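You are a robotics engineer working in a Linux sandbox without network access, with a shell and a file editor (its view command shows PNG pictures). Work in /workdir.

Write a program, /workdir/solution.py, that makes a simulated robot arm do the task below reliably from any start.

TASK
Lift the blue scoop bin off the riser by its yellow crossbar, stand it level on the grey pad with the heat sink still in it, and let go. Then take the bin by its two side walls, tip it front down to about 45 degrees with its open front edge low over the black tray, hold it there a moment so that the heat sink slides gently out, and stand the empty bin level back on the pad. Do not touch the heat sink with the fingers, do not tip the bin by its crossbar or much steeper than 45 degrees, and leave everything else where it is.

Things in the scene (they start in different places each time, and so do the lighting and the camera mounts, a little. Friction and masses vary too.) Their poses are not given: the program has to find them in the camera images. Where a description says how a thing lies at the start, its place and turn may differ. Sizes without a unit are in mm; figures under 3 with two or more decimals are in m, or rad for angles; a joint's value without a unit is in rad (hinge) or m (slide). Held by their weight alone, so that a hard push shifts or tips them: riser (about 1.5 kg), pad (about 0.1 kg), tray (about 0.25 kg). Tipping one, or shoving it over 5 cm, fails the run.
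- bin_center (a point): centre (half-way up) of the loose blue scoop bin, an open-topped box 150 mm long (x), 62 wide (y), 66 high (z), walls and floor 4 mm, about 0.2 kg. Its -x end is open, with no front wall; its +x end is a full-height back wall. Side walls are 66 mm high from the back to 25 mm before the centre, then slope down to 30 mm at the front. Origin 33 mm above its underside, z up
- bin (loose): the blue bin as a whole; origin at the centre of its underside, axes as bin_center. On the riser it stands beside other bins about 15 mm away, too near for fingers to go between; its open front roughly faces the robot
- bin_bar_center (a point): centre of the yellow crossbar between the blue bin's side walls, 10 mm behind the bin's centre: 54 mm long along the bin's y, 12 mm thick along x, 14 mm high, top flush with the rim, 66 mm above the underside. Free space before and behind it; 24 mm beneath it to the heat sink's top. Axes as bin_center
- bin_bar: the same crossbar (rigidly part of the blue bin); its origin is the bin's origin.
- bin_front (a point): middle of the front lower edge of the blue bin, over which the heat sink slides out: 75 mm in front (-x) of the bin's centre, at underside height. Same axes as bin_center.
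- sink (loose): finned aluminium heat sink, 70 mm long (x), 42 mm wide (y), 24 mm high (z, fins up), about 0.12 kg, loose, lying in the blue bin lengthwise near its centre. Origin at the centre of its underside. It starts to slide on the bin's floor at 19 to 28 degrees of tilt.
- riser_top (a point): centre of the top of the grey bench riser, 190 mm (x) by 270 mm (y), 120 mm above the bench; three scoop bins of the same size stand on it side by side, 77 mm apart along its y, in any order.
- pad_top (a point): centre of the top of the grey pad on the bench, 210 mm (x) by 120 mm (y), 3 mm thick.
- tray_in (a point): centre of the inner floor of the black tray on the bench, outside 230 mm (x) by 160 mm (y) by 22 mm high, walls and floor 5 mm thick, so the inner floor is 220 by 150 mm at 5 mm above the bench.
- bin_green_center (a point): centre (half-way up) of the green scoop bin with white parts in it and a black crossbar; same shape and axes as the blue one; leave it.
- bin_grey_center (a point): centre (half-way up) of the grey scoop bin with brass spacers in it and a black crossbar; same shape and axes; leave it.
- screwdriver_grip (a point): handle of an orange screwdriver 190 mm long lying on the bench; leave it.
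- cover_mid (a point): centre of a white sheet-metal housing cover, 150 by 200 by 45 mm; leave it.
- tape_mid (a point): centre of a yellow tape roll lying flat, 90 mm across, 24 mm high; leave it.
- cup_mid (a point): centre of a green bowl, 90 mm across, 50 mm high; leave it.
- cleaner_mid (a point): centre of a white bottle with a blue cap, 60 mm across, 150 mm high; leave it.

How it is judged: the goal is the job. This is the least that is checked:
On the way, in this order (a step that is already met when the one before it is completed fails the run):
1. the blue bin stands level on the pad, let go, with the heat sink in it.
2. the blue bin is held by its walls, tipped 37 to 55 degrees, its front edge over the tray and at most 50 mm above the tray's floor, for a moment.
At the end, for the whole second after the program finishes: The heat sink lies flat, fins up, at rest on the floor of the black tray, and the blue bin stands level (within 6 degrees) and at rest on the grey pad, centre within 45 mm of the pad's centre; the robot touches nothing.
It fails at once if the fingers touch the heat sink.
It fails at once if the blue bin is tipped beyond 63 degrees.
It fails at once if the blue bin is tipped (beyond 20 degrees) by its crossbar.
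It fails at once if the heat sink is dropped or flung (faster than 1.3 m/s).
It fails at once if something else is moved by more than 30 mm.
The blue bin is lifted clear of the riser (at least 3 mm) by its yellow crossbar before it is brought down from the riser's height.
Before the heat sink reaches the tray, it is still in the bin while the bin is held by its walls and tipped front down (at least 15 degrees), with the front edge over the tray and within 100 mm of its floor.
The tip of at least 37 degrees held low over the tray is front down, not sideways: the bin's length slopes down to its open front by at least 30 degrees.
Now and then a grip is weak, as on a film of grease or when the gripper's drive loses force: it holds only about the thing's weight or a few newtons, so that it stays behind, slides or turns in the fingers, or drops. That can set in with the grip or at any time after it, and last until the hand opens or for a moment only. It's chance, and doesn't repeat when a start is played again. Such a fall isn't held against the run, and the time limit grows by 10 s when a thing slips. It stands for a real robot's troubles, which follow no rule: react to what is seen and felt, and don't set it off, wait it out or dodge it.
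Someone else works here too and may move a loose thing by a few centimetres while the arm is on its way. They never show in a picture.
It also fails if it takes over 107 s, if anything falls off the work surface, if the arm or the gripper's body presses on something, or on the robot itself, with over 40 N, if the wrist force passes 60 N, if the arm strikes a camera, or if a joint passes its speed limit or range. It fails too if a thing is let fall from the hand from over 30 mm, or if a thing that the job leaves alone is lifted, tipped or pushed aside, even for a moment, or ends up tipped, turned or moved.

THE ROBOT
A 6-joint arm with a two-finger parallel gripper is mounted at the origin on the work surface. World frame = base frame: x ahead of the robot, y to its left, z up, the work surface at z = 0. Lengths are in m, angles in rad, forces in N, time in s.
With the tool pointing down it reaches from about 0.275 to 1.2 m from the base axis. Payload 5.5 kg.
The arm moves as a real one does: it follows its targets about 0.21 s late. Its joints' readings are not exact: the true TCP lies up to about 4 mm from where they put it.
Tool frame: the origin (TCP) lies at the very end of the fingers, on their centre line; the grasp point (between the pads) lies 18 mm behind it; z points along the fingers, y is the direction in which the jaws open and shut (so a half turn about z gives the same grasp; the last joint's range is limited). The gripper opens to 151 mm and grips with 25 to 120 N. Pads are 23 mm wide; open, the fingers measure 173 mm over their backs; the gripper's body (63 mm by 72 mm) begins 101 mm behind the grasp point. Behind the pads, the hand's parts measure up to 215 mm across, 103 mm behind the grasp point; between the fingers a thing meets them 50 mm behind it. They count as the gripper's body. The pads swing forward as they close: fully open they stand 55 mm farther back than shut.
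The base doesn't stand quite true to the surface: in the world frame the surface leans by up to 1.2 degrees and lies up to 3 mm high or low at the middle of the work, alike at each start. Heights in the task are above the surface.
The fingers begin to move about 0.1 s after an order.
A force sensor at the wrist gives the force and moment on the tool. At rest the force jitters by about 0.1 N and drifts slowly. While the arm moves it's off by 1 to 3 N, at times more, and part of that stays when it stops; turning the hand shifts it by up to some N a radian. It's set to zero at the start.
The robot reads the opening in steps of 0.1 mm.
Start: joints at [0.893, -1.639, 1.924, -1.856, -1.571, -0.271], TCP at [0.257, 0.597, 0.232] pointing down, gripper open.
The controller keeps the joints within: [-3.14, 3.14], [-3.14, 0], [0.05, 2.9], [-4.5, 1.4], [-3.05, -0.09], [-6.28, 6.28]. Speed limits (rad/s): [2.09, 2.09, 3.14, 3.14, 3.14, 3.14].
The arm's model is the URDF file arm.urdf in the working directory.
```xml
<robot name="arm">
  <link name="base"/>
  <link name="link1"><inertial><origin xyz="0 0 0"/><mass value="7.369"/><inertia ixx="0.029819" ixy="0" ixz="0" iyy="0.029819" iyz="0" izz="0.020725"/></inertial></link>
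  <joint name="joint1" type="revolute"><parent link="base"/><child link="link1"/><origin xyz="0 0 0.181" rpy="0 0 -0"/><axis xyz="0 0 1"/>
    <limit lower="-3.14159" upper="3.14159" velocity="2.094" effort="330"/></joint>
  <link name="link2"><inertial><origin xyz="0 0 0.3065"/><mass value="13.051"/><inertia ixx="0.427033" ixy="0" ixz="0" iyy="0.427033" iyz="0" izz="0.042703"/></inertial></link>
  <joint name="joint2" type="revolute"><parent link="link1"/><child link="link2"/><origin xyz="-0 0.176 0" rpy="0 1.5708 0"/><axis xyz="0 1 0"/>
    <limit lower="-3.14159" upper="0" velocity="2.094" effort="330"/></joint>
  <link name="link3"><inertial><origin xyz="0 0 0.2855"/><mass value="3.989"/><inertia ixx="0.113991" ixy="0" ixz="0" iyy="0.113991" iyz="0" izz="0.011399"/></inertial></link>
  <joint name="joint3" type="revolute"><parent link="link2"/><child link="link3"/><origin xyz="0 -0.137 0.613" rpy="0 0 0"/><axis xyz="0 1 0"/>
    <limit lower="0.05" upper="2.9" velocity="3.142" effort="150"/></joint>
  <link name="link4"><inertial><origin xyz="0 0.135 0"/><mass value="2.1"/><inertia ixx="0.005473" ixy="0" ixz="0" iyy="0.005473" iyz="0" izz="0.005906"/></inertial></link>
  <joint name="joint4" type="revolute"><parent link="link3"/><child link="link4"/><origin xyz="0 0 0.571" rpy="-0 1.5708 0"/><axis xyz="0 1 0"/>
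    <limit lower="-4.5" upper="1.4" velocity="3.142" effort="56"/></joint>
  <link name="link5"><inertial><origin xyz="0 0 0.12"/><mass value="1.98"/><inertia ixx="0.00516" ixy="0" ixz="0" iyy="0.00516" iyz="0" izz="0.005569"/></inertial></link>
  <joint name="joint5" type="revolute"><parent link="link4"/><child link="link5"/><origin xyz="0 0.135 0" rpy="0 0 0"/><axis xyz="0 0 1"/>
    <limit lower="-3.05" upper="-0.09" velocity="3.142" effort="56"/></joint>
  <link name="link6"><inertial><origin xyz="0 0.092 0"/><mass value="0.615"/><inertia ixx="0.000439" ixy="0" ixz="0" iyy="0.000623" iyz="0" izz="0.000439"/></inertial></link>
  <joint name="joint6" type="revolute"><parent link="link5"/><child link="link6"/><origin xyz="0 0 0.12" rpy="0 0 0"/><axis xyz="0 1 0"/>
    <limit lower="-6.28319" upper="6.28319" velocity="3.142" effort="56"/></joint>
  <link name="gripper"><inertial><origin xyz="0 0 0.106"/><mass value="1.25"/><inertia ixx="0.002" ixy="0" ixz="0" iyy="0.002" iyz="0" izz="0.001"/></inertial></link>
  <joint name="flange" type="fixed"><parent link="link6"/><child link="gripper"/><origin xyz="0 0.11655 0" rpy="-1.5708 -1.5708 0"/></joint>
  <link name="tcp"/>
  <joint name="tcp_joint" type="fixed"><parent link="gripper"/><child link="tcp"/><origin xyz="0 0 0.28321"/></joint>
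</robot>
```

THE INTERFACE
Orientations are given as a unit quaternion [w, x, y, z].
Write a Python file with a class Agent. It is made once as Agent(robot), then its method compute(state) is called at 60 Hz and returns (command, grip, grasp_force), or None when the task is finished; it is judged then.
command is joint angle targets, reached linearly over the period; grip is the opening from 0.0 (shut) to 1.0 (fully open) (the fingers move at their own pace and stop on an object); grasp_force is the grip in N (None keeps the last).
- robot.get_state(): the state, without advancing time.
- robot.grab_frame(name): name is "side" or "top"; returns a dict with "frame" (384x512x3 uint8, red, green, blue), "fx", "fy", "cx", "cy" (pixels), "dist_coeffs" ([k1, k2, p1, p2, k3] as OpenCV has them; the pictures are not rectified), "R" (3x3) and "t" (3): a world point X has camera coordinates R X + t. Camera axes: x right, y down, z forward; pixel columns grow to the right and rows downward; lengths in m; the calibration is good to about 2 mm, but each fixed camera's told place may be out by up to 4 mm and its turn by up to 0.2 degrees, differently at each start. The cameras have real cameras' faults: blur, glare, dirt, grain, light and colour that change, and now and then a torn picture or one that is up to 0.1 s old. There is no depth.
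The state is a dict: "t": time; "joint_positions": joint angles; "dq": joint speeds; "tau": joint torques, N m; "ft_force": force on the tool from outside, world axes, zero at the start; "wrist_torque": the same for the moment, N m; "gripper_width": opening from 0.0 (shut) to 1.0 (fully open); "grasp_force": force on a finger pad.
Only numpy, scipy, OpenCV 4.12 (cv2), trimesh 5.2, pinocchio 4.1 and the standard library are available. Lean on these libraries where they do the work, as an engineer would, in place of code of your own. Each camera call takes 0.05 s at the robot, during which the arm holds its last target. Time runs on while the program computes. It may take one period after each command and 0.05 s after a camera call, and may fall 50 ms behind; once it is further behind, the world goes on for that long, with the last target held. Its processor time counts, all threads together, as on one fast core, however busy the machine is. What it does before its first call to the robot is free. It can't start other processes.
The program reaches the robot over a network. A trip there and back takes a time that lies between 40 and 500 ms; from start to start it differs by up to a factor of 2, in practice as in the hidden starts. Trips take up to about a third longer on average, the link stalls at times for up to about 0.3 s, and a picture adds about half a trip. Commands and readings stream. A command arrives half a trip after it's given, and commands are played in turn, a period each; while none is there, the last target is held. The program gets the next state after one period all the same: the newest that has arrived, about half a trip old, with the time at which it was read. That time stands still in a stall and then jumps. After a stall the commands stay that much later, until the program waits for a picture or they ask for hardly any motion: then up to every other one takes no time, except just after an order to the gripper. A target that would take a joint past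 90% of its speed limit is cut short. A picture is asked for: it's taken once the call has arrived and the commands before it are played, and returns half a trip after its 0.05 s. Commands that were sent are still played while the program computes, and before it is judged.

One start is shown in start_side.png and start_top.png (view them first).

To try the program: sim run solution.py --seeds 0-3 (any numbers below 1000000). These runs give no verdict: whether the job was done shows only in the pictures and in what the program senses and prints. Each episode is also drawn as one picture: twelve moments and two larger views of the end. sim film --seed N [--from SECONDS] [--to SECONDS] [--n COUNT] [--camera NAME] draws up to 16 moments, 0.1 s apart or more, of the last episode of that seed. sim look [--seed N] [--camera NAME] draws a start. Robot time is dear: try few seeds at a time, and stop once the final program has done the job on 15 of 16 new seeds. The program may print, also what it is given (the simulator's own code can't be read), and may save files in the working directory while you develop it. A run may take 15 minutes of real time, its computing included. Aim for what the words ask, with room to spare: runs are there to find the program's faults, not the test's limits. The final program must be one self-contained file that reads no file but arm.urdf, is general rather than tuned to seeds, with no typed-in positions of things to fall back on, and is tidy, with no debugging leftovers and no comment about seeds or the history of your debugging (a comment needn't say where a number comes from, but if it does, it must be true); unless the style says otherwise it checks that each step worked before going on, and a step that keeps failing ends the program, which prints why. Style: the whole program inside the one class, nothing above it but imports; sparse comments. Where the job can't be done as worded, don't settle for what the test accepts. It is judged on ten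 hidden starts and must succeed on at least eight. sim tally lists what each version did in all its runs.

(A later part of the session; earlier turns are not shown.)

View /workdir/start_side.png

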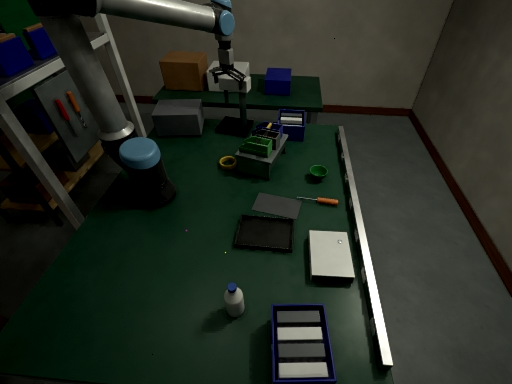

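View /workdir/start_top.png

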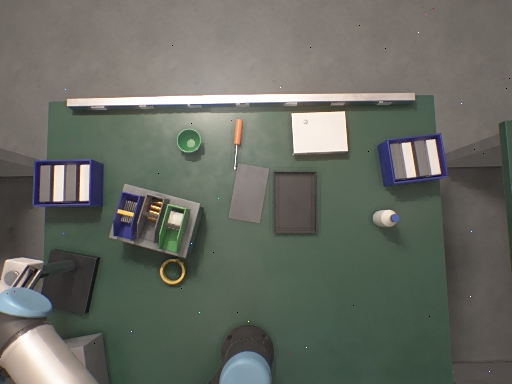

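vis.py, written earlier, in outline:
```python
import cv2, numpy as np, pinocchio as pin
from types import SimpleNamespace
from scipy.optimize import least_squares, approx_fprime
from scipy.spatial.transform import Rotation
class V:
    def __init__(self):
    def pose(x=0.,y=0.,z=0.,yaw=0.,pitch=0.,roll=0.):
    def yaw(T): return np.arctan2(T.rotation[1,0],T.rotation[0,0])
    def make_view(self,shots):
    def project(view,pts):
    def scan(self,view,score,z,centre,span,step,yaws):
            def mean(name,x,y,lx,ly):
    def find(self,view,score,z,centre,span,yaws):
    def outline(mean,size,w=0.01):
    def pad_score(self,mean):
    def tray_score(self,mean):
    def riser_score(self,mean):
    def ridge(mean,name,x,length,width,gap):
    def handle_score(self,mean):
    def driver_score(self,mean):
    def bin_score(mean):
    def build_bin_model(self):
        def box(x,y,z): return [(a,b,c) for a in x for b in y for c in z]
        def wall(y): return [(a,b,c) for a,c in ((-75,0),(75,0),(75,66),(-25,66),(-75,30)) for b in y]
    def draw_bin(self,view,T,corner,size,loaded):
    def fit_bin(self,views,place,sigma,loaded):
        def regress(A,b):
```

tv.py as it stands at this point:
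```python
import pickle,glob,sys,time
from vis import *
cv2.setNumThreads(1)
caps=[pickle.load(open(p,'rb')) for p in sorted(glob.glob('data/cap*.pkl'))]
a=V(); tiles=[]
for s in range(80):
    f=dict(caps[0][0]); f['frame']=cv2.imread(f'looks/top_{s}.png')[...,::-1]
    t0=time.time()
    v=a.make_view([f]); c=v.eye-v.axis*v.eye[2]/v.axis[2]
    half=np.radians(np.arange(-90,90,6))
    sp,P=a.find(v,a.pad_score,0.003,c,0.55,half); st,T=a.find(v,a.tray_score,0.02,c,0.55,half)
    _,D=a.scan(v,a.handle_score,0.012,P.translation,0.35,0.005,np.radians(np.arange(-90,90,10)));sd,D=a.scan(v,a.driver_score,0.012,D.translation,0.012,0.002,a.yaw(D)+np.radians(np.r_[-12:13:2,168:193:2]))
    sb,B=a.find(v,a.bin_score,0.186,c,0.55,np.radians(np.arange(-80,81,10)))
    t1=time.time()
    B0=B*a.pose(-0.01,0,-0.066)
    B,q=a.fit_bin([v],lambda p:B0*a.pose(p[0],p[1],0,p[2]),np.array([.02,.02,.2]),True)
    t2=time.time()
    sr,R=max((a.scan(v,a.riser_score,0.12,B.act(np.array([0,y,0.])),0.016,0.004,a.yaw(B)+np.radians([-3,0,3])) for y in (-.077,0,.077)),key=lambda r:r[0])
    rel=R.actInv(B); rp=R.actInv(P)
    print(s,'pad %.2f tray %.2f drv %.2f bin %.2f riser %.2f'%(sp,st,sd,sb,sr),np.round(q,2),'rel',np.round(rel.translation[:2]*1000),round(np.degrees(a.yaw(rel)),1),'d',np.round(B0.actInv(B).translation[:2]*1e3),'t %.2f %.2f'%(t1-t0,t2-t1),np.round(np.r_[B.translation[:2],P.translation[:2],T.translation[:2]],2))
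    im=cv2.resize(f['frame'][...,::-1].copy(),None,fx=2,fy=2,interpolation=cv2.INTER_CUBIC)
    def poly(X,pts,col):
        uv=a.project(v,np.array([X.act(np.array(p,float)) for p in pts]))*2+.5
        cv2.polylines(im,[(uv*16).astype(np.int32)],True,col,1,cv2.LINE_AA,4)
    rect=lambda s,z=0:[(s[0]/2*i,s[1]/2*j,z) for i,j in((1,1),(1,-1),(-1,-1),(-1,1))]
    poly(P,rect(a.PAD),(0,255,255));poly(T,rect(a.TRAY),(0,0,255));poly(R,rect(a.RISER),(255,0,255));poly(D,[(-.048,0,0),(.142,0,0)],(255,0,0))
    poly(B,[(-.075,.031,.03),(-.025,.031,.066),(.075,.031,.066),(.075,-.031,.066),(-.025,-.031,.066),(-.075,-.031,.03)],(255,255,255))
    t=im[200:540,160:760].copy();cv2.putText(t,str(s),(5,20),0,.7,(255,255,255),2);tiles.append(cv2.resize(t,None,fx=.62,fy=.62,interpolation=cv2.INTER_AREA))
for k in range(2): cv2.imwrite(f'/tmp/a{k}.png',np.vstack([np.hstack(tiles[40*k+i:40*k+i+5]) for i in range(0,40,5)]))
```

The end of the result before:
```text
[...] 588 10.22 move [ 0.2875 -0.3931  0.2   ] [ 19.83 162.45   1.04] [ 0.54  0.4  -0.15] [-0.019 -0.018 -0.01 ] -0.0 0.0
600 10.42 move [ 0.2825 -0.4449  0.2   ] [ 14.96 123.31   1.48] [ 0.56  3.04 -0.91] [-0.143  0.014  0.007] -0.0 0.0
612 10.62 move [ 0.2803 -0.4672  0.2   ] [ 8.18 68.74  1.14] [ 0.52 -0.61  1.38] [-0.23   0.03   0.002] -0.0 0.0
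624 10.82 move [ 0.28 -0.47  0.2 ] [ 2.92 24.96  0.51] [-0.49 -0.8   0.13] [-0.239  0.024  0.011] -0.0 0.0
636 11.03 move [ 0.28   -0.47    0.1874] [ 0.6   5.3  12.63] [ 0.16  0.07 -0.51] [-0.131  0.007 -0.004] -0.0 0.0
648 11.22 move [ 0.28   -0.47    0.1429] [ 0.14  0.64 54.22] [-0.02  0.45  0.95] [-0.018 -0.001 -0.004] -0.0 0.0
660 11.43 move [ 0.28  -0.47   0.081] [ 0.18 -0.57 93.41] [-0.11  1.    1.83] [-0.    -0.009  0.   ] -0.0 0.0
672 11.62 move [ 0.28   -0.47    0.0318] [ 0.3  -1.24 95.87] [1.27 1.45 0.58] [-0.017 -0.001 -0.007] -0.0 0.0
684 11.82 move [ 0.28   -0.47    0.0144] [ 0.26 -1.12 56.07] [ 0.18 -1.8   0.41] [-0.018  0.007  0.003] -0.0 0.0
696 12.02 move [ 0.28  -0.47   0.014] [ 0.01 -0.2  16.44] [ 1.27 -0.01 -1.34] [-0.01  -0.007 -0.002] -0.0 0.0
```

```bash
cd /workdir; sim run probe.py --seeds 38;  python - <<'E'
import pickle,glob,numpy as np,cv2,pinocchio as pin
from vis import V
a=V();m=pin.buildModelFromUrdf('arm.urdf');d=m.createData();F=m.getFrameId('tcp')
L,S=pickle.load(open(sorted(glob.glob('data/probe*'))[-1],'rb'))
ims=[]
for f in S:
    v=a.make_view([f]);im=cv2.resize(v.img[...,::-1].clip(0,255).astype(np.uint8),None,fx=1,fy=1)
    pin.framesForwardKinematics(m,d,f['q'])
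    J=[d.oMi[i] for i in range(1,7)];T=d.oMf[F];P=lambda X,*p:X.act(np.array(p,float))
    caps=[(P(J[0],0,0,-.15),P(J[0],0,0,.05),.085),(P(J[0],0,0,0),P(J[1],0,.04,0),.085),(P(J[1],0,0,0),P(J[1],0,0,.613),.07),(P(J[2],0,.17,0),P(J[2],0,-.02,0),.07),(P(J[2],0,0,0),P(J[3],0,0,0),.05),(P(J[3],0,-.02,0),P(J[4],0,0,0),.055),(P(J[4],0,0,-.02),P(J[5],0,0,0),.055),(P(J[5],0,-.02,0),P(T,0,0,-.15),.05),(P(T,0,0,0),P(T,0,0,-.15),.012)]
    mk=np.zeros((384,512),np.uint8)
    for p,q,r in caps:
        for u in np.linspace(0,1,30):
            x=p+(q-p)*u;h=v.P@np.r_[x,1];cv2.circle(mk,tuple((h[:2]/h[2]).round().astype(int).tolist()),int(round(v.f*r/h[2])),1,-1)
    cv2.drawContours(im,cv2.findContours(mk,cv2.RETR_LIST,1)[0],-1,(0,0,255),1);ims.append(im)
cv2.imwrite('/tmp/a.png',np.vstack([np.hstack(ims[0::2]),np.hstack(ims[1::2])]))
E
```

View /tmp/a.png

```text
seed 38: ran (39.93 s)
  peaks (forces smoothed over 0.04 s; joint_speed as a share of its limit): {'wrist_N': 30.86, 'joint_speed': 0.63}; upsets: ['pad was moved 34 mm at 8.5 s']
  printed:
    contact [0.33   0.04   0.0044] cmd 0.0033
    contact [ 0.28   -0.47    0.0064] cmd 0.0054
    contact [ 6.7e-01 -1.8e-01 -4.0e-04] cmd -0.0015
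    contact [ 0.8     0.42   -0.0027] cmd -0.0038
seed 38 drawn, picture: /workdir/pics/film_9_38.png
1 run
```

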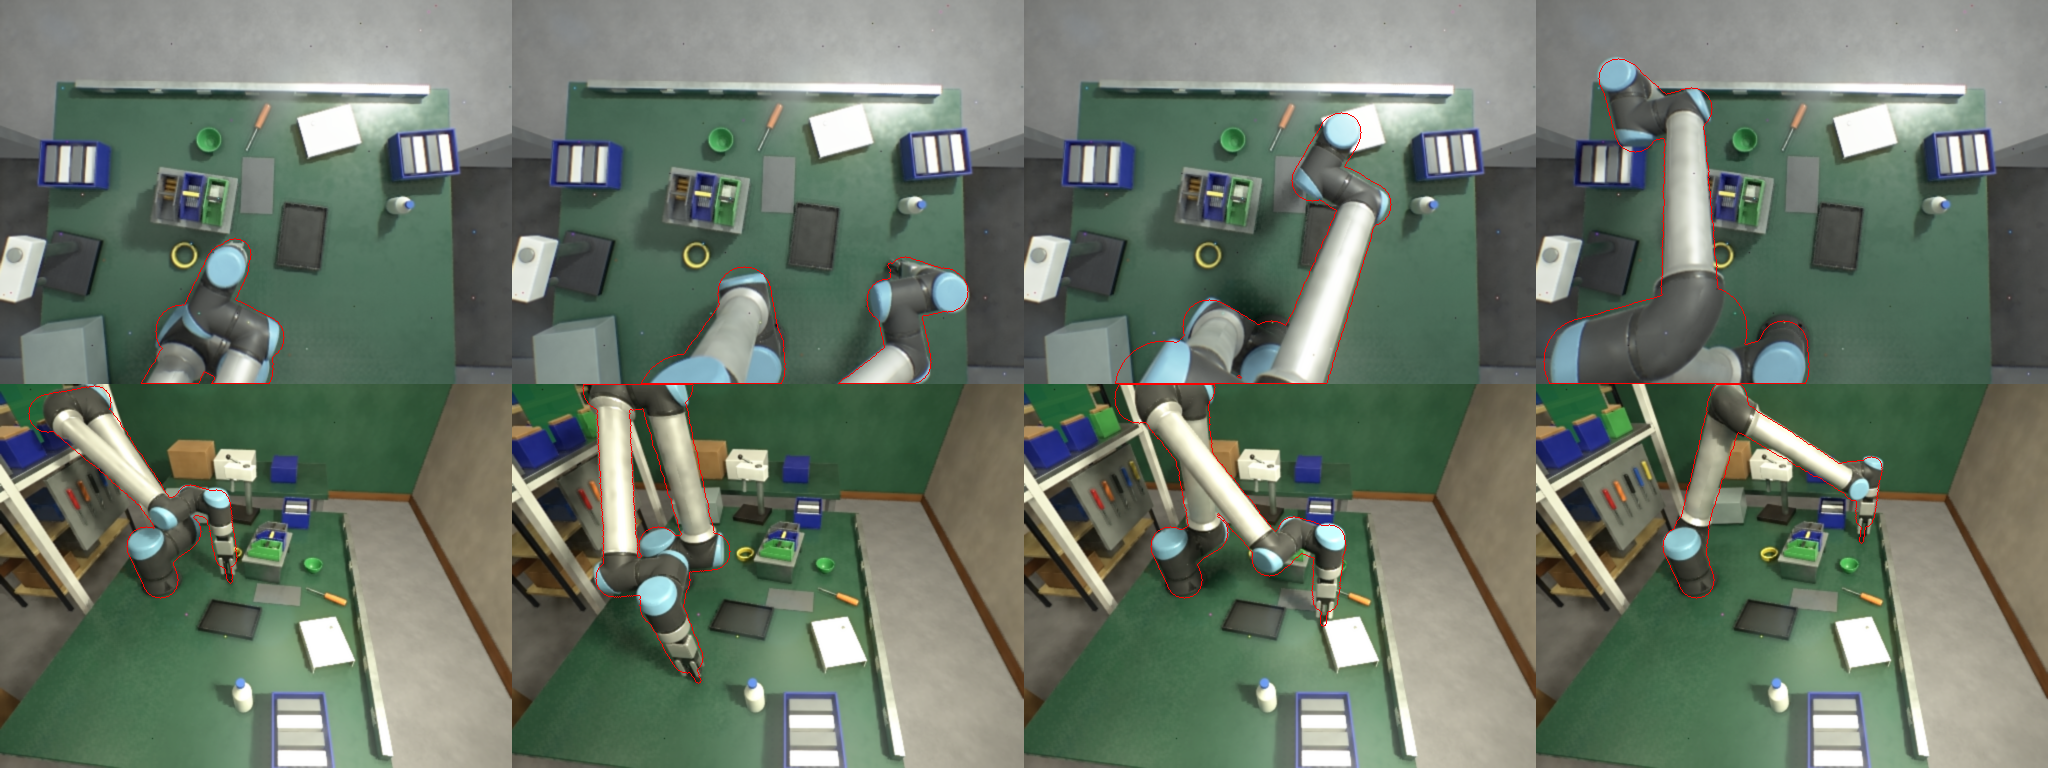

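```bash
cd /workdir; python -c "
import numpy as np
P=np.array([[.33,.04,.0044],[.28,-.47,.0064],[.67,-.18,-.0004],[.8,.42,-.0027]]);A=np.c_[np.ones(4),P[:,:2]]
c=np.linalg.lstsq(A,P[:,2],rcond=None)[0];print(c,A@c-P[:,2])"
cat > solution.py <<'E'
import itertools
from types import SimpleNamespace

import cv2
import numpy as np
import pinocchio as pin
from scipy.optimize import approx_fprime, least_squares


class Agent:
    """Fetches the blue bin by its bar, regrips it by its walls and pours the heat sink into the tray.

    Poses are in the bench frame (z = 0 on the work surface). The job is a generator that
    yields once per control period.
    """

    class Retry(Exception):
        """A step did not work: let go, look again and carry on from what is seen."""

    class GiveUp(Exception):
        """The job cannot be finished."""

    DT = 1 / 60
    # Bench in the base frame (height, pitch, roll), from touching it at four places.
    BENCH = (0.0099, 0.0152, -0.0016)
    BIN = (0.150, 0.062, 0.066)
    PAD = (0.210, 0.120, 0.003)
    TRAY = (0.230, 0.160, 0.022)
    RISER = (0.190, 0.270, 0.120)
    TRAY_FLOOR = 0.005
    SLOT = 0.077
    STROKE = 0.151
    FINGER_LINK = 0.080
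    CRUISE = 0.230
    CARRY = 0.060
    HOVER = 0.035
    TIP = np.radians(45)
    MAX_RETRIES = 5

    def __init__(self, robot):
        cv2.setNumThreads(1)
        self.robot = robot
        self.model = pin.buildModelFromUrdf("arm.urdf")
        self.data = self.model.createData()
        self.tcp = self.model.getFrameId("tcp")
        self.bench = self.pose(z=self.BENCH[0], pitch=self.BENCH[1], roll=self.BENCH[2])
        self.parts = self.bin_parts()
        self.bar = self.grasp("bar", (0.010, 0.061), np.pi / 2, 0, 0.012, 0.052, 30)
        # Leaning back for the wall grip keeps the wrist clear of the base when the bin is tipped.
        self.walls = self.grasp("walls", (0.008, 0.038), 0, np.radians(25), 0.062, 0.092, 45)
        self.state = self.q = self.lookout = None
        self.opening, self.force = self.STROKE, 30
        self.bin = self.pad = self.tray = self.riser = self.driver = None
        self.grip = self.in_hand = None
        self.loaded, self.poured = True, False
        self.steps = self.job()

    def compute(self, state):
        self.state = state
        try:
            next(self.steps)
        except StopIteration:
            return None
        except self.GiveUp as why:
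            self.say(f"giving up: {why}")
            return None
        return self.q.copy(), self.opening / self.STROKE, self.force

    def say(self, text):
        print(f"{self.state['t']:5.1f} s  {text}")

    # ---- the job ----

    def job(self):
        self.q = np.array(self.state["joint_positions"], float)
        self.survey()
        yield from self.leave_start()
        for _ in range(self.MAX_RETRIES + 1):
            try:
                yield from self.work()
                self.say("done: the heat sink is in the tray and the bin is on the pad")
                return
            except self.Retry as why:
                self.say(why)
                yield from self.recover()
        raise self.GiveUp("too many steps failed")

    def work(self):
        if not self.poured:
            yield from self.bring_to_pad()
            yield from self.pick(self.walls)
            yield from self.pour()
            yield from self.put_on_pad()
        elif not self.on_pad():
            yield from self.bring_to_pad()
        yield from self.go_to_lookout()
        views = self.look()
        self.find_bin(views)
        self.track_fixtures(views)
        if not self.sink_in_tray(views[0]):
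            self.poured = False
            raise self.Retry("the heat sink is not in the tray")
        if not self.on_pad():
            raise self.Retry("the empty bin is not on the pad")

    def bring_to_pad(self):
        if not self.on_pad():
            grip = self.bar if self.tilt(self.bin) < np.radians(12) else self.walls
            yield from self.inspect(grip)
            yield from self.pick(grip)
            yield from self.put_on_pad()
        yield from self.inspect(self.walls)
        if not self.on_pad():
            raise self.Retry("the bin is not on the pad")
        self.say("the bin stands on the pad")

    def recover(self):
        yield from self.release()
        yield from self.go_to_lookout()
        for _ in range(3):
            views = self.look()
            try:
                self.find_bin(views)
            except self.Retry as why:
                self.say(why)
                continue
            self.track_fixtures(views)
            return
        raise self.GiveUp("the bin cannot be found standing upright")

    def leave_start(self):
        """Rise toward the base with the hand still open: a fixture stands right beside it."""
        start = self.fk(self.q)
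        inward = -start.translation[:2] / np.linalg.norm(start.translation[:2])
        self.lookout = self.pose(*(0.12 * inward), 0.09) * start
        yield from self.move(self.lookout)

    def go_to_lookout(self):
        """Go where the arm hides nothing from the cameras."""
        yield from self.travel(self.lookout, self.lookout.translation[2])
        yield from self.settle(0.003)

    def inspect(self, grip):
        """Hover just over the bin, leaning out of the top camera's way, and measure it afresh."""
        target = self.bin * grip.tool
        if grip is self.walls:
            hover = self.raised(target, 0.085)
        else:
            above = self.at_height(target, max(self.CRUISE, target.translation[2] + 0.065))
            leans = [pin.SE3(pin.exp3(np.array(turn)) @ above.rotation, above.translation)
                     for turn in ((-0.45, 0, 0), (-0.6, 0, 0), (0, 0.55, 0), (0.45, 0, 0))]
            hover = min(leans, key=self.hidden_share)
        yield from self.travel(hover, self.CRUISE, opening=grip.gap)
        yield from self.settle(0.002)
        views = self.look(side=2 if grip is self.walls else 0)
        self.find_bin(views, near=self.bin)
        if grip is self.walls:
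            self.track_fixtures(views)

    def pick(self, grip):
        target = self.bin * grip.tool
        height = max(self.fk(self.q).translation[2] - 0.01, target.translation[2] + 0.045)
        yield from self.move(self.at_height(target, height), overlap=0)
        yield from self.guarded(self.move(target, accel=0.35))
        yield from self.guarded(self.settle(0.001))
        self.opening, self.force = 0.0, grip.force
        yield from self.wait_for_fingers()
        if abs(self.width() - grip.width) > 0.004:
            self.opening = grip.gap
            raise self.Retry(f"missed the bin's {grip.name}")
        self.grip, self.in_hand = grip, grip.tool.inverse()
        self.say(f"holding the bin by its {grip.name}")

    def release(self):
        if self.grip:
            self.opening = self.grip.gap
            self.bin, self.grip = self.fk(self.q) * self.in_hand, None
        yield from self.wait_for_fingers()

    def carry(self, goal):
        """Take the held bin, level, to a pose: over its neighbours if it is up there, else low."""
        now = self.fk(self.q) * self.in_hand
        height = self.CARRY
        if now.translation[2] > self.RISER[2] - 0.02:
            height = max(self.RISER[2] + self.BIN[2], now.translation[2]) + 0.022
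        up = self.pose(*now.translation[:2], height, self.yaw(now))
        yield from self.move_bin(up, self.at_height(goal, height), goal)
        yield from self.settle(0.002)

    def put_on_pad(self):
        yield from self.carry(self.raised(self.free_spot(), self.HOVER))
        views = self.look(top=1, side=3)
        sag = self.check_held(views)
        self.track_fixtures(views)
        spot = self.free_spot()
        yield from self.move_bin(self.raised(spot, self.HOVER), overlap=0)
        self.force = 25
        yield from self.move_bin(self.raised(spot, 0.005 + sag), accel=0.15)
        yield from self.settle(0.001)
        yield from self.touch_down(0.015 + sag)
        yield from self.release()
        self.bin = spot

    def pour(self):
        def lip_at(x, z, tip):
            return self.tray * self.pose(x, 0, z, pitch=-tip) * self.pose(self.BIN[0] / 2)

        start, low = -0.015, self.TRAY_FLOOR + 0.015
        yield from self.carry(lip_at(start, self.CARRY, 0))
        views = self.look(top=1, side=3)
        self.check_held(views)
        self.track_fixtures(views)
        yield from self.move_bin(lip_at(start, self.CARRY, 0))
        yield from self.sweep(lambda u: lip_at(start, self.CARRY + u * (low - self.CARRY), u * self.TIP / 3), 1.2)
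        yield from self.sweep(lambda u: lip_at(start, low, self.TIP * (1 + 2 * u) / 3), 3.0)
        yield from self.settle(0.002)
        yield from self.wait(0.4)
        self.loaded = False
        self.check_held(self.look(top=1, side=3))
        tipped = self.fk(self.q) * self.in_hand
        self.poured = abs(self.tilt(tipped) - self.TIP) < np.radians(7)
        self.say(f"tipped to {np.degrees(self.tilt(tipped)):.0f} degrees")
        # Drawing back lets the tail of the heat sink down the bin's floor onto the tray.
        drawn = self.pose(*(0.075 * self.tray.rotation[:, 0])) * tipped
        yield from self.move_bin(drawn, accel=0.15)
        yield from self.move_bin(self.raised(drawn, self.CARRY - low), lip_at(start, self.CARRY + 0.005, 0))

    def on_pad(self):
        offset = self.pad.actInv(self.bin).translation
        return np.hypot(*offset[:2]) < 0.040 and offset[2] < 0.02 and self.tilt(self.bin) < np.radians(6)

    def free_spot(self):
        """The most central place on the pad where bin and hand clear the screwdriver and the riser."""
        shifts = np.arange(-0.032, 0.033, 0.004)
        grid = np.array([p for p in itertools.product(shifts, shifts, np.radians(np.arange(-25, 26, 5)))
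                         if np.hypot(*p[:2]) < 0.033])
        origin, turn = grid[:, 0] + 1j * grid[:, 1], np.exp(1j * grid[:, 2])

        def seen_from_bin(frame, points):
            rel = self.pad.actInv(frame)
            on_pad = complex(*rel.translation[:2]) + np.exp(1j * self.yaw(rel)) * points
            return (on_pad - origin[:, None]) / turn[:, None]

        def distance(points, size):
            dx, dy = abs(points.real) - size[0] / 2, abs(points.imag) - size[1] / 2
            return np.hypot(dx.clip(0), dy.clip(0)) + np.maximum(dx, dy).clip(None, 0)

        def rim(size, n):
            corners = (np.array([1, -1, -1, 1, 1]) * size[0] + 1j * np.array([1, 1, -1, -1, 1]) * size[1]) / 2
            return np.interp(np.arange(4 * n) / n, np.arange(5), corners)

        riser = seen_from_bin(self.riser, rim(self.RISER, 16))
        hand = (0.08, self.walls.gap + 0.064)
        to_riser = np.minimum(distance(riser, self.BIN), distance(riser - 0.035, hand)).min(1)
        overhang = distance(origin[:, None] + turn[:, None] * rim(self.BIN, 1), self.PAD).max(1)
        cost = abs(origin) + 0.03 * abs(grid[:, 2]) + 2 * (overhang + 0.005).clip(0) + 8 * (0.022 - to_riser).clip(0)
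        if self.driver is not None:
            to_driver = distance(seen_from_bin(self.driver, np.linspace(-0.048, 0.142, 20)), self.BIN).min(1)
            cost += 12 * (0.018 - to_driver).clip(0)
        x, y, yaw = grid[np.argmin(cost)]
        return self.pad * self.pose(x, y, self.PAD[2], yaw)

    # ---- motion ----

    def fk(self, q):
        pin.framesForwardKinematics(self.model, self.data, np.asarray(q, float))
        return self.bench.actInv(self.data.oMf[self.tcp])

    def ik(self, target, q):
        for _ in range(40):
            error = pin.log6(self.fk(q).actInv(target)).vector
            if np.linalg.norm(error) < 1e-6:
                break
            jacobian = pin.computeFrameJacobian(self.model, self.data, q, self.tcp)
            step = np.linalg.lstsq(jacobian, error, rcond=1e-3)[0]
            q = q + step / max(1, abs(step).max() / 0.3)
        return q

    def tick(self, target=None):
        if target is not None:
            q = self.ik(target, self.q)
            if (q < self.model.lowerPositionLimit).any() or (q > self.model.upperPositionLimit).any():
                raise self.GiveUp("a pose is out of the arm's range")
            limit = 0.8 * self.DT * self.model.velocityLimit
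            self.q = self.q + (q - self.q) / max(1, (abs(q - self.q) / limit).max())
        yield
        if self.grip and self.width() < self.grip.width - 0.005:
            self.grip, self.opening = None, self.width()
            raise self.Retry("the bin slipped out of the fingers")

    def wait(self, seconds):
        for _ in range(round(seconds / self.DT)):
            yield from self.tick()

    def settle(self, tolerance):
        goal = self.fk(self.q)
        for _ in range(round(2 / self.DT)):
            error = pin.log6(goal.actInv(self.fk(self.state["joint_positions"])))
            if np.linalg.norm(error.linear) + 0.2 * np.linalg.norm(error.angular) < tolerance:
                return
            yield from self.tick()

    def width(self):
        return self.state["gripper_width"] * self.STROKE

    def wait_for_fingers(self):
        began = changed = self.state["t"]
        width = self.width()
        while self.state["t"] < max(began + 0.7, changed + 0.15):
            if abs(self.width() - width) > 0.0005:
                width, changed = self.width(), self.state["t"]
            yield from self.tick()

    @staticmethod
    def ease(u):
        u = min(max(u, 0), 1)
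        return u ** 3 * (10 - 15 * u + 6 * u * u)

    def move(self, *goals, accel=1.0, overlap=0.25, point=None):
        """Take the tool, or a frame fixed to it, through the goals in blended straight legs."""
        point = point or pin.SE3.Identity()
        first = last = self.fk(self.q) * point
        legs, end, previous = [], 0.0, 0.0
        for goal in goals:
            shift, turn = goal.translation - last.translation, pin.log3(goal.rotation @ last.rotation.T)
            length, angle = np.linalg.norm(shift), np.linalg.norm(turn)
            duration = max(np.sqrt(5.8 * (length + 0.12 * angle) / accel), length / 0.25, angle / 0.8, self.DT)
            begin = end - overlap * min(duration, previous)
            legs.append((begin, duration, shift, turn))
            last, end, previous = goal, begin + duration, duration
        for t in np.arange(self.DT, end + self.DT, self.DT):
            rotation, position = first.rotation, first.translation
            for begin, duration, shift, turn in legs:
                u = self.ease((t - begin) / duration)
                rotation, position = pin.exp3(u * turn) @ rotation, position + u * shift
            yield from self.tick(pin.SE3(rotation, position) * point.inverse())

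    def move_bin(self, *goals, **options):
        yield from self.move(*goals, point=self.in_hand, **options)

    def sweep(self, bin_path, duration):
        for u in np.linspace(0, 1, round(duration / self.DT)):
            yield from self.tick(bin_path(self.ease(u)) * self.in_hand.inverse())

    def travel(self, goal, height, opening=None):
        """Move the empty hand up to a safe height, across, and down to the goal."""
        here = self.fk(self.q)
        if here.translation[2] < height - 0.005:
            yield from self.move(self.at_height(here, height))
        self.opening = opening or self.opening
        yield from self.move(self.at_height(goal, max(height, goal.translation[2])), goal)

    def guarded(self, motion):
        """Break off a motion of the empty hand if it meets something."""
        rest = np.array(self.state["ft_force"])
        for _ in motion:
            yield
            if np.linalg.norm(self.state["ft_force"] - rest) > 9:
                self.q = self.ik(self.raised(self.fk(self.state["joint_positions"]), 0.002), self.q)
                raise self.Retry("the fingers met something on the way down")

    def touch_down(self, depth):
        """Creep down until the bin is carried. The arm is stiff, so the target stays barely ahead of it."""
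        forces = []
        for _ in range(12):
            forces.append(self.state["ft_force"][2])
            yield from self.tick()
        rest = np.mean(forces[-6:])
        goal = self.fk(self.q)
        z = goal.translation[2]
        bottom = z - depth
        while z > bottom:
            actual = self.fk(self.state["joint_positions"]).translation[2]
            forces.append(self.state["ft_force"][2])
            if np.mean(forces[-2:]) - rest > 3:
                yield from self.tick(self.at_height(goal, actual))
                return
            z = max(z - 0.004 * self.DT, actual - 0.0011)
            yield from self.tick(self.at_height(goal, z))

    # ---- geometry ----

    @staticmethod
    def pose(x=0, y=0, z=0, yaw=0, pitch=0, roll=0):
        return pin.SE3(pin.rpy.rpyToMatrix(float(roll), float(pitch), float(yaw)), np.array([x, y, z], float))

    @staticmethod
    def yaw(pose):
        return np.arctan2(pose.rotation[1, 0], pose.rotation[0, 0])

    @staticmethod
    def tilt(pose):
        return np.arccos(min(pose.rotation[2, 2], 1))

    @staticmethod
    def placed(pose, points):
        return np.asarray(points) @ pose.rotation.T + pose.translation

    def raised(self, pose, rise):
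        return self.pose(z=rise) * pose

    def at_height(self, pose, z):
        return self.raised(pose, z - pose.translation[2])

    def pad_setback(self, width):
        return self.FINGER_LINK - np.sqrt(self.FINGER_LINK ** 2 - width ** 2 / 4)

    def grasp(self, name, centre, yaw, lean, width, gap, force):
        """A way to hold the bin; `centre` is the (x, z) of the pads and `tool` the TCP, in the bin's frame."""
        tool = self.pose(centre[0], 0, centre[1], yaw, lean, np.pi) * self.pose(z=0.018 + self.pad_setback(width))
        return SimpleNamespace(name=name, tool=tool, centre=np.array([centre[0], 0, centre[1]]),
                               width=width, gap=gap, force=force)

    @staticmethod
    def bin_parts():
        def box(*sides):
            return list(itertools.product(*sides))

        def wall(sides):
            return [(x, y, z) for x, z in ((-75, 0), (75, 0), (75, 66), (-25, 66), (-75, 30)) for y in sides]

        parts = dict(floor=box((-75, 75), (-31, 31), (0, 4)), left=wall((27, 31)), right=wall((-31, -27)),
                     back=box((71, 75), (-31, 31), (0, 66)), bar=box((4, 16), (-27, 27), (52, 66)),
                     sink=box((-35, 35), (-21, 21), (4, 28)))
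        return {name: np.array(corners) / 1000 for name, corners in parts.items()}

    def arm_mask(self, view, q):
        """1 where the view is not blocked by the arm, drawn as chains of balls."""
        tool = self.fk(q)
        joint = [self.bench.actInv(frame) for frame in self.data.oMi]
        rods = [(joint[2], (0, 0, 0), (0, 0, 0.613), 0.075), (joint[3], (0, 0.17, 0), (0, -0.02, 0), 0.07),
                (joint[3], (0, 0, 0), (0, 0, 0.571), 0.052), (joint[4], (0, -0.02, 0), (0, 0.135, 0), 0.058),
                (joint[5], (0, 0, -0.02), (0, 0, 0.12), 0.058), (tool, (0, 0, -0.42), (0, 0, -0.16), 0.052)]
        half, back = self.width() / 2, self.pad_setback(self.width())
        for s in (-1, 1):
            knuckle = (0, s * (half + 0.02), -0.062 - back)
            rods += [(tool, (0, s * 0.016, -0.14), knuckle, 0.022),
                     (tool, knuckle, (0, s * (half + 0.005), -0.008 - back), 0.016)]
        clear = np.ones(view.light.shape, np.float32)
        for frame, a, b, radius in rods:
            centres = self.placed(frame, np.linspace(a, b, 20))
            depths = (centres - view.eye) @ view.axis
            for centre, depth in zip(self.project(view.P, centres), depths):
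                if depth > 0.1:
                    cv2.circle(clear, centre.round().astype(int).tolist(), round(view.focal * radius / depth), 0, -1)
        return clear

    def hidden_share(self, tool):
        """How much of the bin the arm would hide from the top camera, in steps of a tenth."""
        clear = self.arm_mask(self.top, self.ik(tool, self.q))
        points = self.placed(self.bin, list(itertools.product(np.linspace(-0.09, 0.09, 7), (-0.05, 0, 0.05), (0.05,))))
        pixels = self.project(self.top.P, points).astype(np.float32)[None]
        return round(1 - float(cv2.remap(clear, pixels, None, cv2.INTER_LINEAR).mean()), 1)

    # ---- vision ----

    def look(self, top=3, side=2):
        return [self.view([self.robot.grab_frame(name) for _ in range(count)])
                for name, count in (("top", top), ("side", side)) if count]

    def view(self, shots):
        """Merge pictures into one rectified view with colour maps that barely depend on the light."""
        shot = shots[0]
        K = np.array([[shot["fx"], 0, shot["cx"]], [0, shot["fy"], shot["cy"]], [0, 0, 1]])
        frames = np.array([s["frame"] for s in shots], np.float32)
        image = frames.sum(0) - frames.min(0) - frames.max(0) if len(shots) == 3 else frames.mean(0)
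        image = cv2.GaussianBlur(cv2.undistort(image, K, np.array(shot["dist_coeffs"], float)), (0, 0), 0.6)
        camera = pin.SE3(np.array(shot["R"], float), np.array(shot["t"], float)) * self.bench
        r, g, b = cv2.split(image)
        light = (r + g + b) / 3
        floor = 0.25 * float(np.median(light[::4, ::4])) + 4
        soft = cv2.GaussianBlur(image, (0, 0), 1.5)
        view = SimpleNamespace(
            P=K @ camera.homogeneous[:3], eye=camera.inverse().translation, axis=camera.rotation[2], focal=K[0, 0],
            light=np.log(light + floor),
            green=(g - (r + b) / 2) / (light + floor),
            orange=((r - np.maximum(g, b)) / (light + floor)).clip(0),
            blue=(b - np.maximum(r, g)) / (b + floor),
            yellow=((np.minimum(r, g) - b) / (cv2.blur(light, (21, 21)) + floor)).clip(-0.05),
            busy=sum(cv2.split(abs(soft - cv2.GaussianBlur(soft, (0, 0), 3)))) / (sum(cv2.split(soft)) + 3 * floor))
        view.clear = self.arm_mask(view, self.q)
        view.free, view.free_green = view.clear, view.clear * view.green
        return view

    @staticmethod
    def project(P, points):
        h = points @ P[:, :3].T + P[:, 3]
        return h[..., :2] / h[..., 2:]

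    def scan(self, views, score, centre, z, span, step, yaws):
        """Best (score, pose) of a flat pattern at height z, over a square of places and some turns.

        `score` is given mean(map, x, y, length, width): the mean of a map over a box in the pattern's frame.
        """
        n, margin = round(span / step), round(0.17 / step)
        size, corner = 2 * (n + margin), (0.5 - n - margin) * step
        grid = np.array([[step, 0, corner], [0, step, corner], [0, 0, 0], [0, 0, 1]])

        def box_means(view, frame):
            sums = {}

            def mean(name, x, y, length, width):
                if name not in sums:
                    flat = cv2.warpPerspective(getattr(view, name), view.P @ frame.homogeneous @ grid, (size, size),
                                               flags=cv2.INTER_LINEAR | cv2.WARP_INVERSE_MAP,
                                               borderMode=cv2.BORDER_REPLICATE)
                    sums[name] = cv2.integral(flat, sdepth=cv2.CV_32F)
                x0, y0 = margin + round((x - length / 2) / step), margin + round((y - width / 2) / step)
                x1 = max(margin + round((x + length / 2) / step), x0 + 1)
                y1 = max(margin + round((y + width / 2) / step), y0 + 1)
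                a, b, c, d = (sums[name][j:j + 2 * n + 1, i:i + 2 * n + 1] for j in (y0, y1) for i in (x0, x1))
                return (a - b - c + d) / ((x1 - x0) * (y1 - y0))

            return mean

        found = []
        for yaw in yaws:
            frame = self.pose(centre[0], centre[1], z, yaw)
            _, peak, _, (i, j) = cv2.minMaxLoc(sum(score(box_means(view, frame)) for view in views))
            found.append((peak, self.at_height(frame * self.pose((i - n) * step, (j - n) * step), 0)))
        return max(found, key=lambda hit: hit[0])

    def search(self, views, score, centre, z, span, yaws):
        _, rough = self.scan(views, score, centre, z, span, 0.005, yaws)
        return self.scan(views, score, rough.translation, z, 0.01, 0.002, self.yaw(rough) + np.radians(range(-5, 6)))

    @staticmethod
    def outline(mean, size):
        """Step from grey to the bench's green across all four sides of a rectangle."""
        steps = []
        for s in (-0.5, 0.5):
            for box in (lambda d: (s * (size[0] + d), 0, 0.01, size[1]), lambda d: (0, s * (size[1] + d), size[0], 0.01)):
                steps.append(mean("green", *box(0.01)) - mean("green", *box(-0.01)))
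        return np.sqrt(np.clip(steps, 0, None)).mean(0) ** 2 + 0.3 * np.min(steps, 0)

    @staticmethod
    def partial_outline(mean, size):
        """The same step, gathered over whichever pieces of the sides are in sight."""
        def green(*box):
            free = mean("free", *box)
            return mean("free_green", *box) / np.maximum(free, 0.05), free

        total = 0
        for s, u in itertools.product((-0.5, 0.5), (-1 / 3, 0, 1 / 3)):
            for box in (lambda d: (s * (size[0] + d), u * size[1], 0.01, size[1] / 3),
                        lambda d: (u * size[0], s * (size[1] + d), size[0] / 3, 0.01)):
                (outer, outer_free), (inner, inner_free) = green(*box(0.01)), green(*box(-0.01))
                total = total + np.tanh((outer - inner) / 0.15) * np.minimum(outer_free, inner_free)
        return total / 12

    @staticmethod
    def ridge(mean, name, x, length, width, gap):
        sides = np.maximum(mean(name, x, gap, length, width), mean(name, x, -gap, length, width))
        return mean(name, x, 0, length, width) - sides

    def pad_score(self, mean):
        return self.outline(mean, self.PAD) - 2 * mean("busy", 0, 0, 0.17, 0.08)

    def tray_score(self, mean):
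        glow = mean("light", 0, 0, 0.2, 0.13) - mean("light", 0, 0, 0.3, 0.23)
        return self.outline(mean, self.TRAY) - 2 * mean("busy", 0, 0, 0.18, 0.11) - (glow - 0.05).clip(0)

    def handle_score(self, mean):
        return np.minimum(*(self.ridge(mean, "orange", x, 0.045, 0.015, 0.028) for x in (-0.025, 0.025)))

    def driver_score(self, mean):
        shaft = np.minimum(*(self.ridge(mean, "light", x, 0.04, 0.006, 0.012) for x in (0.075, 0.115)))
        return self.handle_score(mean) + shaft

    @staticmethod
    def bin_score(mean):
        bar = (np.minimum(*(mean("yellow", 0.01, y, 0.012, 0.025) for y in (-0.012, 0.012)))
               - np.maximum(*(mean("yellow", x, 0, 0.01, 0.05) for x in (-0.01, 0.03))))
        body = (np.minimum(mean("blue", 0.05, 0, 0.05, 0.06), mean("blue", -0.035, 0, 0.06, 0.06))
                - sum(mean("blue", 0, y, 0.15, 0.02) for y in (-0.07, 0.07)) / 2)
        return np.sqrt(bar.clip(0) * body.clip(0))

    def riser_score(self, mean):
        """The riser shows itself by its row of three bins: a blue, a green and a grey one with brass in it."""
        green, blue, brass = ([mean(name, 0, y, 0.12, 0.05) for y in (-self.SLOT, 0, self.SLOT)]
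                              for name in ("green", "blue", "orange"))
        return np.max([blue[i] + green[j] + 2 * brass[k] - abs(green[k]) - blue[k].clip(0)
                       for i, j, k in itertools.permutations(range(3))], 0)

    def middle(self):
        """The place on the bench at which the top camera points."""
        return self.top.eye - self.top.axis * self.top.eye[2] / self.top.axis[2]

    def survey(self):
        turns = np.radians(range(-90, 90, 6))
        for _ in range(3):
            views = self.look(side=0)
            self.top = views[0]
            pad, self.pad = self.search(views, self.pad_score, self.middle(), self.PAD[2], 0.55, turns)
            tray, self.tray = self.search(views, self.tray_score, self.middle(), self.TRAY[2], 0.55, turns)
            apart = np.linalg.norm(self.pad.translation - self.tray.translation) > 0.12
            score, rough = self.search(views, self.bin_score, self.middle(), self.RISER[2] + 0.06, 0.55, turns[2::2])
            self.bin, fit = self.fit_standing(views, rough, self.RISER[2], level=True)
            if min(pad, tray, score) > 0 and apart and fit > 0.3:
                break
        else:
            raise self.GiveUp("the bin, the pad and the tray cannot all be seen")
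        rows = [self.scan(views, self.riser_score, (self.bin * self.pose(y=y)).translation, self.RISER[2] + 0.04,
                          0, 0.005, [self.yaw(self.bin)]) for y in (-self.SLOT, 0, self.SLOT)]
        self.riser = max(rows, key=lambda hit: hit[0])[1]
        score, handle = self.scan(views, self.handle_score, self.pad.translation, 0.012, 0.3, 0.005, turns)
        if score > 0.03:
            both_ways = self.yaw(handle) + np.radians(np.r_[-12:13:2, 168:193:2])
            self.driver = self.scan(views, self.driver_score, handle.translation, 0.012, 0.012, 0.002, both_ways)[1]

    def track_fixtures(self, views):
        """Follow the pad and the tray if they have been moved."""
        where = self.fk(self.q) * self.in_hand if self.grip else self.bin
        corners = self.placed(where, np.vstack(list(self.parts.values())))
        for view in views:
            view.free = view.clear.copy()
            cv2.fillConvexPoly(view.free, cv2.convexHull(self.project(view.P, corners).round().astype(np.int32)), 0)
            view.free = cv2.erode(view.free, np.ones((5, 5), np.uint8))
            view.free_green = view.free * view.green
        for name, size in (("pad", self.PAD), ("tray", self.TRAY)):
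            def score(mean):
                return self.partial_outline(mean, size)

            old = getattr(self, name)
            stay, _ = self.scan(views, score, old.translation, size[2], 0.004, 0.002, [self.yaw(old)])
            best, new = self.search(views, score, old.translation, size[2], 0.06,
                                    self.yaw(old) + np.radians(range(-18, 19, 6)))
            if best > stay + 0.08:
                setattr(self, name, new)
                self.say(f"the {name} has moved {1000 * np.linalg.norm(new.translation - old.translation):.0f} mm")

    def sink_in_tray(self, view):
        def score(mean):
            return mean("light", 0, 0, 0.07, 0.04) - mean("light", 0, 0, 0.1, 0.07) + 4 * mean("busy", 0, 0, 0.07, 0.04)

        turns = self.yaw(self.tray) + np.radians(range(-90, 90, 15))
        hits = [self.scan([view], score, (self.tray * self.pose(x)).translation, 0.025, 0.045, 0.005, turns)
                for x in (-0.035, 0.035)]
        return max(hit[0] for hit in hits) > 0.2

    def find_bin(self, views, near=None):
        """Measure the loose bin, either close to a known pose or anywhere in sight."""
        turns = self.yaw(self.bin) + np.radians(range(-30, 31, 10) if near else range(-80, 81, 10))
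        riser_top = self.RISER[2]
        if near:
            supports = [self.placed(near, self.parts["floor"])[:, 2].min()]
        else:
            supports = [self.PAD[2], riser_top, riser_top + self.BIN[2]]
        fits = []
        for z in supports:
            centre, span = (near.translation, 0.07) if near else (self.middle(), 0.55)
            rough = self.search(views[:1], self.bin_score, centre, z + 0.06, span, turns)[1]
            over_riser = (abs(self.riser.actInv(rough).translation[:2]) < np.array(self.RISER[:2]) / 2).all()
            if not near and over_riser != (z >= riser_top):
                continue
            for guess in (rough, near) if near else (rough,):
                level = self.fit_standing(views, guess, z, level=True)
                leaning = self.fit_standing(views, level[0], z, level=False)
                askew = len(views) > 1 and leaning[1] > level[1] + 0.03 and self.tilt(leaning[0]) > np.radians(5)
                fits.append(leaning if askew else level)
        pose, fit = max(fits, key=lambda hit: hit[1], default=(None, 0))
        if fit < 0.3:
            raise self.Retry("the bin is not seen clearly")
        self.bin = pose

    def fit_standing(self, views, guess, support, level):
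        """Fit a bin that rests on a surface at the given height."""
        def place(p):
            pose = self.pose(*(guess.translation[:2] + p[:2]), 0, self.yaw(guess) + p[2], *p[3:])
            return self.raised(pose, support - self.placed(pose, self.parts["floor"])[:, 2].min())

        on_riser = support > self.RISER[2] / 2
        return self.fit_bin(views[:1] if level and on_riser else views, place,
                            [0.02, 0.02, 0.25] + ([] if level else [0.2, 0.2]))

    def check_held(self, views):
        """Update the bin's pose in the hand if it has slid or turned. Returns how much lower it may hang."""
        tool = self.fk(self.q)
        believed = tool * self.in_hand
        pivot = self.pose(*self.in_hand.actInv(self.grip.tool.actInv(self.grip.centre)))

        def fit_from(pitch):
            def place(p):
                return believed * pivot * self.pose(p[0], 0, p[1], pitch=pitch + p[2]) * pivot.inverse()

            return self.fit_bin(views, place, [0.02, 0.02, 0.25])

        starts = (0, -0.3, 0.3, 0.6) if self.grip is self.walls else (0,)
        seen, fit = max(map(fit_from, starts), key=lambda hit: hit[1])
        if fit < 0.25:
            return 0.005
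        change = believed.actInv(seen)
        if self.tilt(change) > np.radians(5) or np.linalg.norm(change.translation) > 0.012:
            self.say("the bin has shifted in the fingers")
            self.in_hand = tool.actInv(seen)
            return 0.006
        floor = self.parts["floor"]
        return max(0.0, self.placed(believed, floor)[:, 2].min() - self.placed(seen, floor)[:, 2].min())

    def draw_bin(self, view, pose, corner, size):
        """Coverage of a patch by the bin's body, its bar and the heat sink, as three channels."""
        eye = pose.actInv(view.eye)
        near = [name for name, outside in (("left", eye[1] > 0.027), ("right", eye[1] < -0.027),
                                           ("back", eye[0] > 0.071)) if outside]
        far = [name for name in ("floor", "left", "right", "back") if name not in near]
        P = view.P @ pose.homogeneous
        canvas = np.zeros((4 * size, 4 * size, 3), np.uint8)
        for name in far + ["sink"] * self.loaded + ["bar"] + near:
            pixels = ((self.project(P, self.parts[name]) - corner + 0.5) * 4 - 0.5) * 16
            colour = {"bar": (0, 255, 0), "sink": (0, 0, 255)}.get(name, (255, 0, 0))
            cv2.fillConvexPoly(canvas, cv2.convexHull(pixels.astype(np.int32)), colour, shift=4)
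        cover = cv2.resize(canvas, (size, size), interpolation=cv2.INTER_AREA).astype(np.float32) / 255
        return cv2.GaussianBlur(cover, (0, 0), 0.9)

    def fit_bin(self, views, place, spread):
        """Adjust the parameters of place() until the drawn bin explains the views' blue and yellow.

        Returns the pose and the share of the colour variance explained.
        """
        n, size, spread = len(spread), 80, np.array(spread)
        first = place(np.zeros(n))

        def grown(mask, width):
            return cv2.dilate(mask.astype(np.uint8), np.ones((width, width), np.uint8)) > 0

        patches = []
        for view in views:
            corner = np.round(self.project(view.P, first.act(np.array([0, 0, 0.033]))) - size / 2)
            blue, yellow, clear = (cv2.getRectSubPix(m, (size, size), (corner + (size - 1) / 2).tolist())
                                   for m in (view.blue, view.yellow, view.clear))
            cover = self.draw_bin(view, first, corner, size)
            body = cover.sum(2) > 0.5
            terms = [(blue.clip(0), grown(body, 11) & (clear > 0.5), [0, 2])]
            if (clear[cover[..., 1] > 0.4] > 0.5).sum() > 20:
                terms.append((yellow, grown(cover[..., 1] > 0.2, 9) & grown(body, 3) & (clear > 0.5), [0, 1, 2]))
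            if (clear[body] > 0.5).sum() > 100:
                patches.append((view, corner, [((m[use] - m[use].mean()) / (m[use].std() + 1e-6), use, channels)
                                               for m, use, channels in terms]))
        if not patches:
            return first, 0.0

        def misfit(x):
            # The cameras disagree by about a pixel, so each further view may shift a little.
            shifts = np.r_[0, 0, x[n:]].reshape(-1, 2)
            pose, errors = place(x[:n] * spread), []
            for (view, corner, terms), shift in zip(patches, shifts):
                cover = self.draw_bin(view, pose, corner + shift, size)
                for seen, use, channels in terms:
                    A = np.column_stack([cover[use][:, channels], np.ones(len(seen))])
                    errors.append(seen - A @ np.linalg.solve(A.T @ A + 1e-3 * np.eye(A.shape[1]), A.T @ seen))
            return np.concatenate(errors + [x])

        x = np.zeros(n + 2 * len(patches) - 2)
        delta = np.r_[np.full(n, 0.08), np.full(len(x) - n, 0.4)]
        result = least_squares(misfit, x, lambda x: (approx_fprime(x, misfit, delta) + approx_fprime(x, misfit, -delta)) / 2,
                               max_nfev=10, xtol=1e-2, ftol=1e-3)
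        return place(result.x[:n] * spread), 1 - float(np.mean(result.fun ** 2))
E
cat > tv.py <<'E'
import pickle,glob,sys,time,cv2,numpy as np
from solution import Agent
caps=[pickle.load(open(p,'rb')) for p in sorted(glob.glob('data/cap*.pkl'))]
tiles=[]
class R:
    def grab_frame(s,n): return f
base=int(sys.argv[1])
for s in range(base,base+80):
    f=dict(caps[0][0]); f['frame']=cv2.imread(f'looks/top_{s}.png')[...,::-1]
    a=Agent(R());a.state=dict(t=0,gripper_width=1.);a.q=np.array([0.893,-1.639,1.924,-1.856,-1.571,-0.271])
    t0=time.time()
    try:a.survey()
    except Exception as e: print(s,repr(e)); a.riser=a.bin
    t1=time.time();S=a.free_spot();t2=time.time();v=a.top
    r=a.pad.actInv(S)
    if abs(r.translation[:2]).max()>.01: print(s,'%.2f %.3f'%(t1-t0,t2-t1),r.translation[:2].round(3),round(np.degrees(a.yaw(r))))
    if a.sink_in_tray(v): print(s,'false sink')
    im=cv2.resize(f['frame'][...,::-1].copy(),None,fx=2,fy=2,interpolation=cv2.INTER_CUBIC)
    def poly(X,pts,col):
        if X is None: return
        uv=a.project(v.P,a.placed(X,pts))*2+.5
        cv2.polylines(im,[(uv*16).astype(np.int32)],True,col,1,cv2.LINE_AA,4)
    rect=lambda s,z=None:[(s[0]/2*i,s[1]/2*j,s[2] if z is None else z) for i,j in((1,1),(1,-1),(-1,-1),(-1,1))]
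    poly(a.pad,rect(a.PAD),(0,255,255));poly(a.tray,rect(a.TRAY),(0,0,255));poly(a.riser,rect(a.RISER),(255,0,255));poly(a.driver,[(-.048,0,.01),(.142,0,.01)],(255,0,0));poly(S,rect(a.BIN,0),(0,0,0))
    poly(a.bin,[(-.075,.031,.03),(-.025,.031,.066),(.075,.031,.066),(.075,-.031,.066),(-.025,-.031,.066),(-.075,-.031,.03)],(255,255,255))
    t=im[200:540,160:760].copy();cv2.putText(t,str(s),(5,20),0,.7,(255,255,255),2);tiles.append(cv2.resize(t,None,fx=.62,fy=.62,interpolation=cv2.INTER_AREA))
for k in range(2): cv2.imwrite(f'/tmp/a{k}.png',np.vstack([np.hstack(tiles[40*k+i:40*k+i+5]) for i in range(0,40,5)]))
E
OMP_NUM_THREADS=1 python tv.py 0
```

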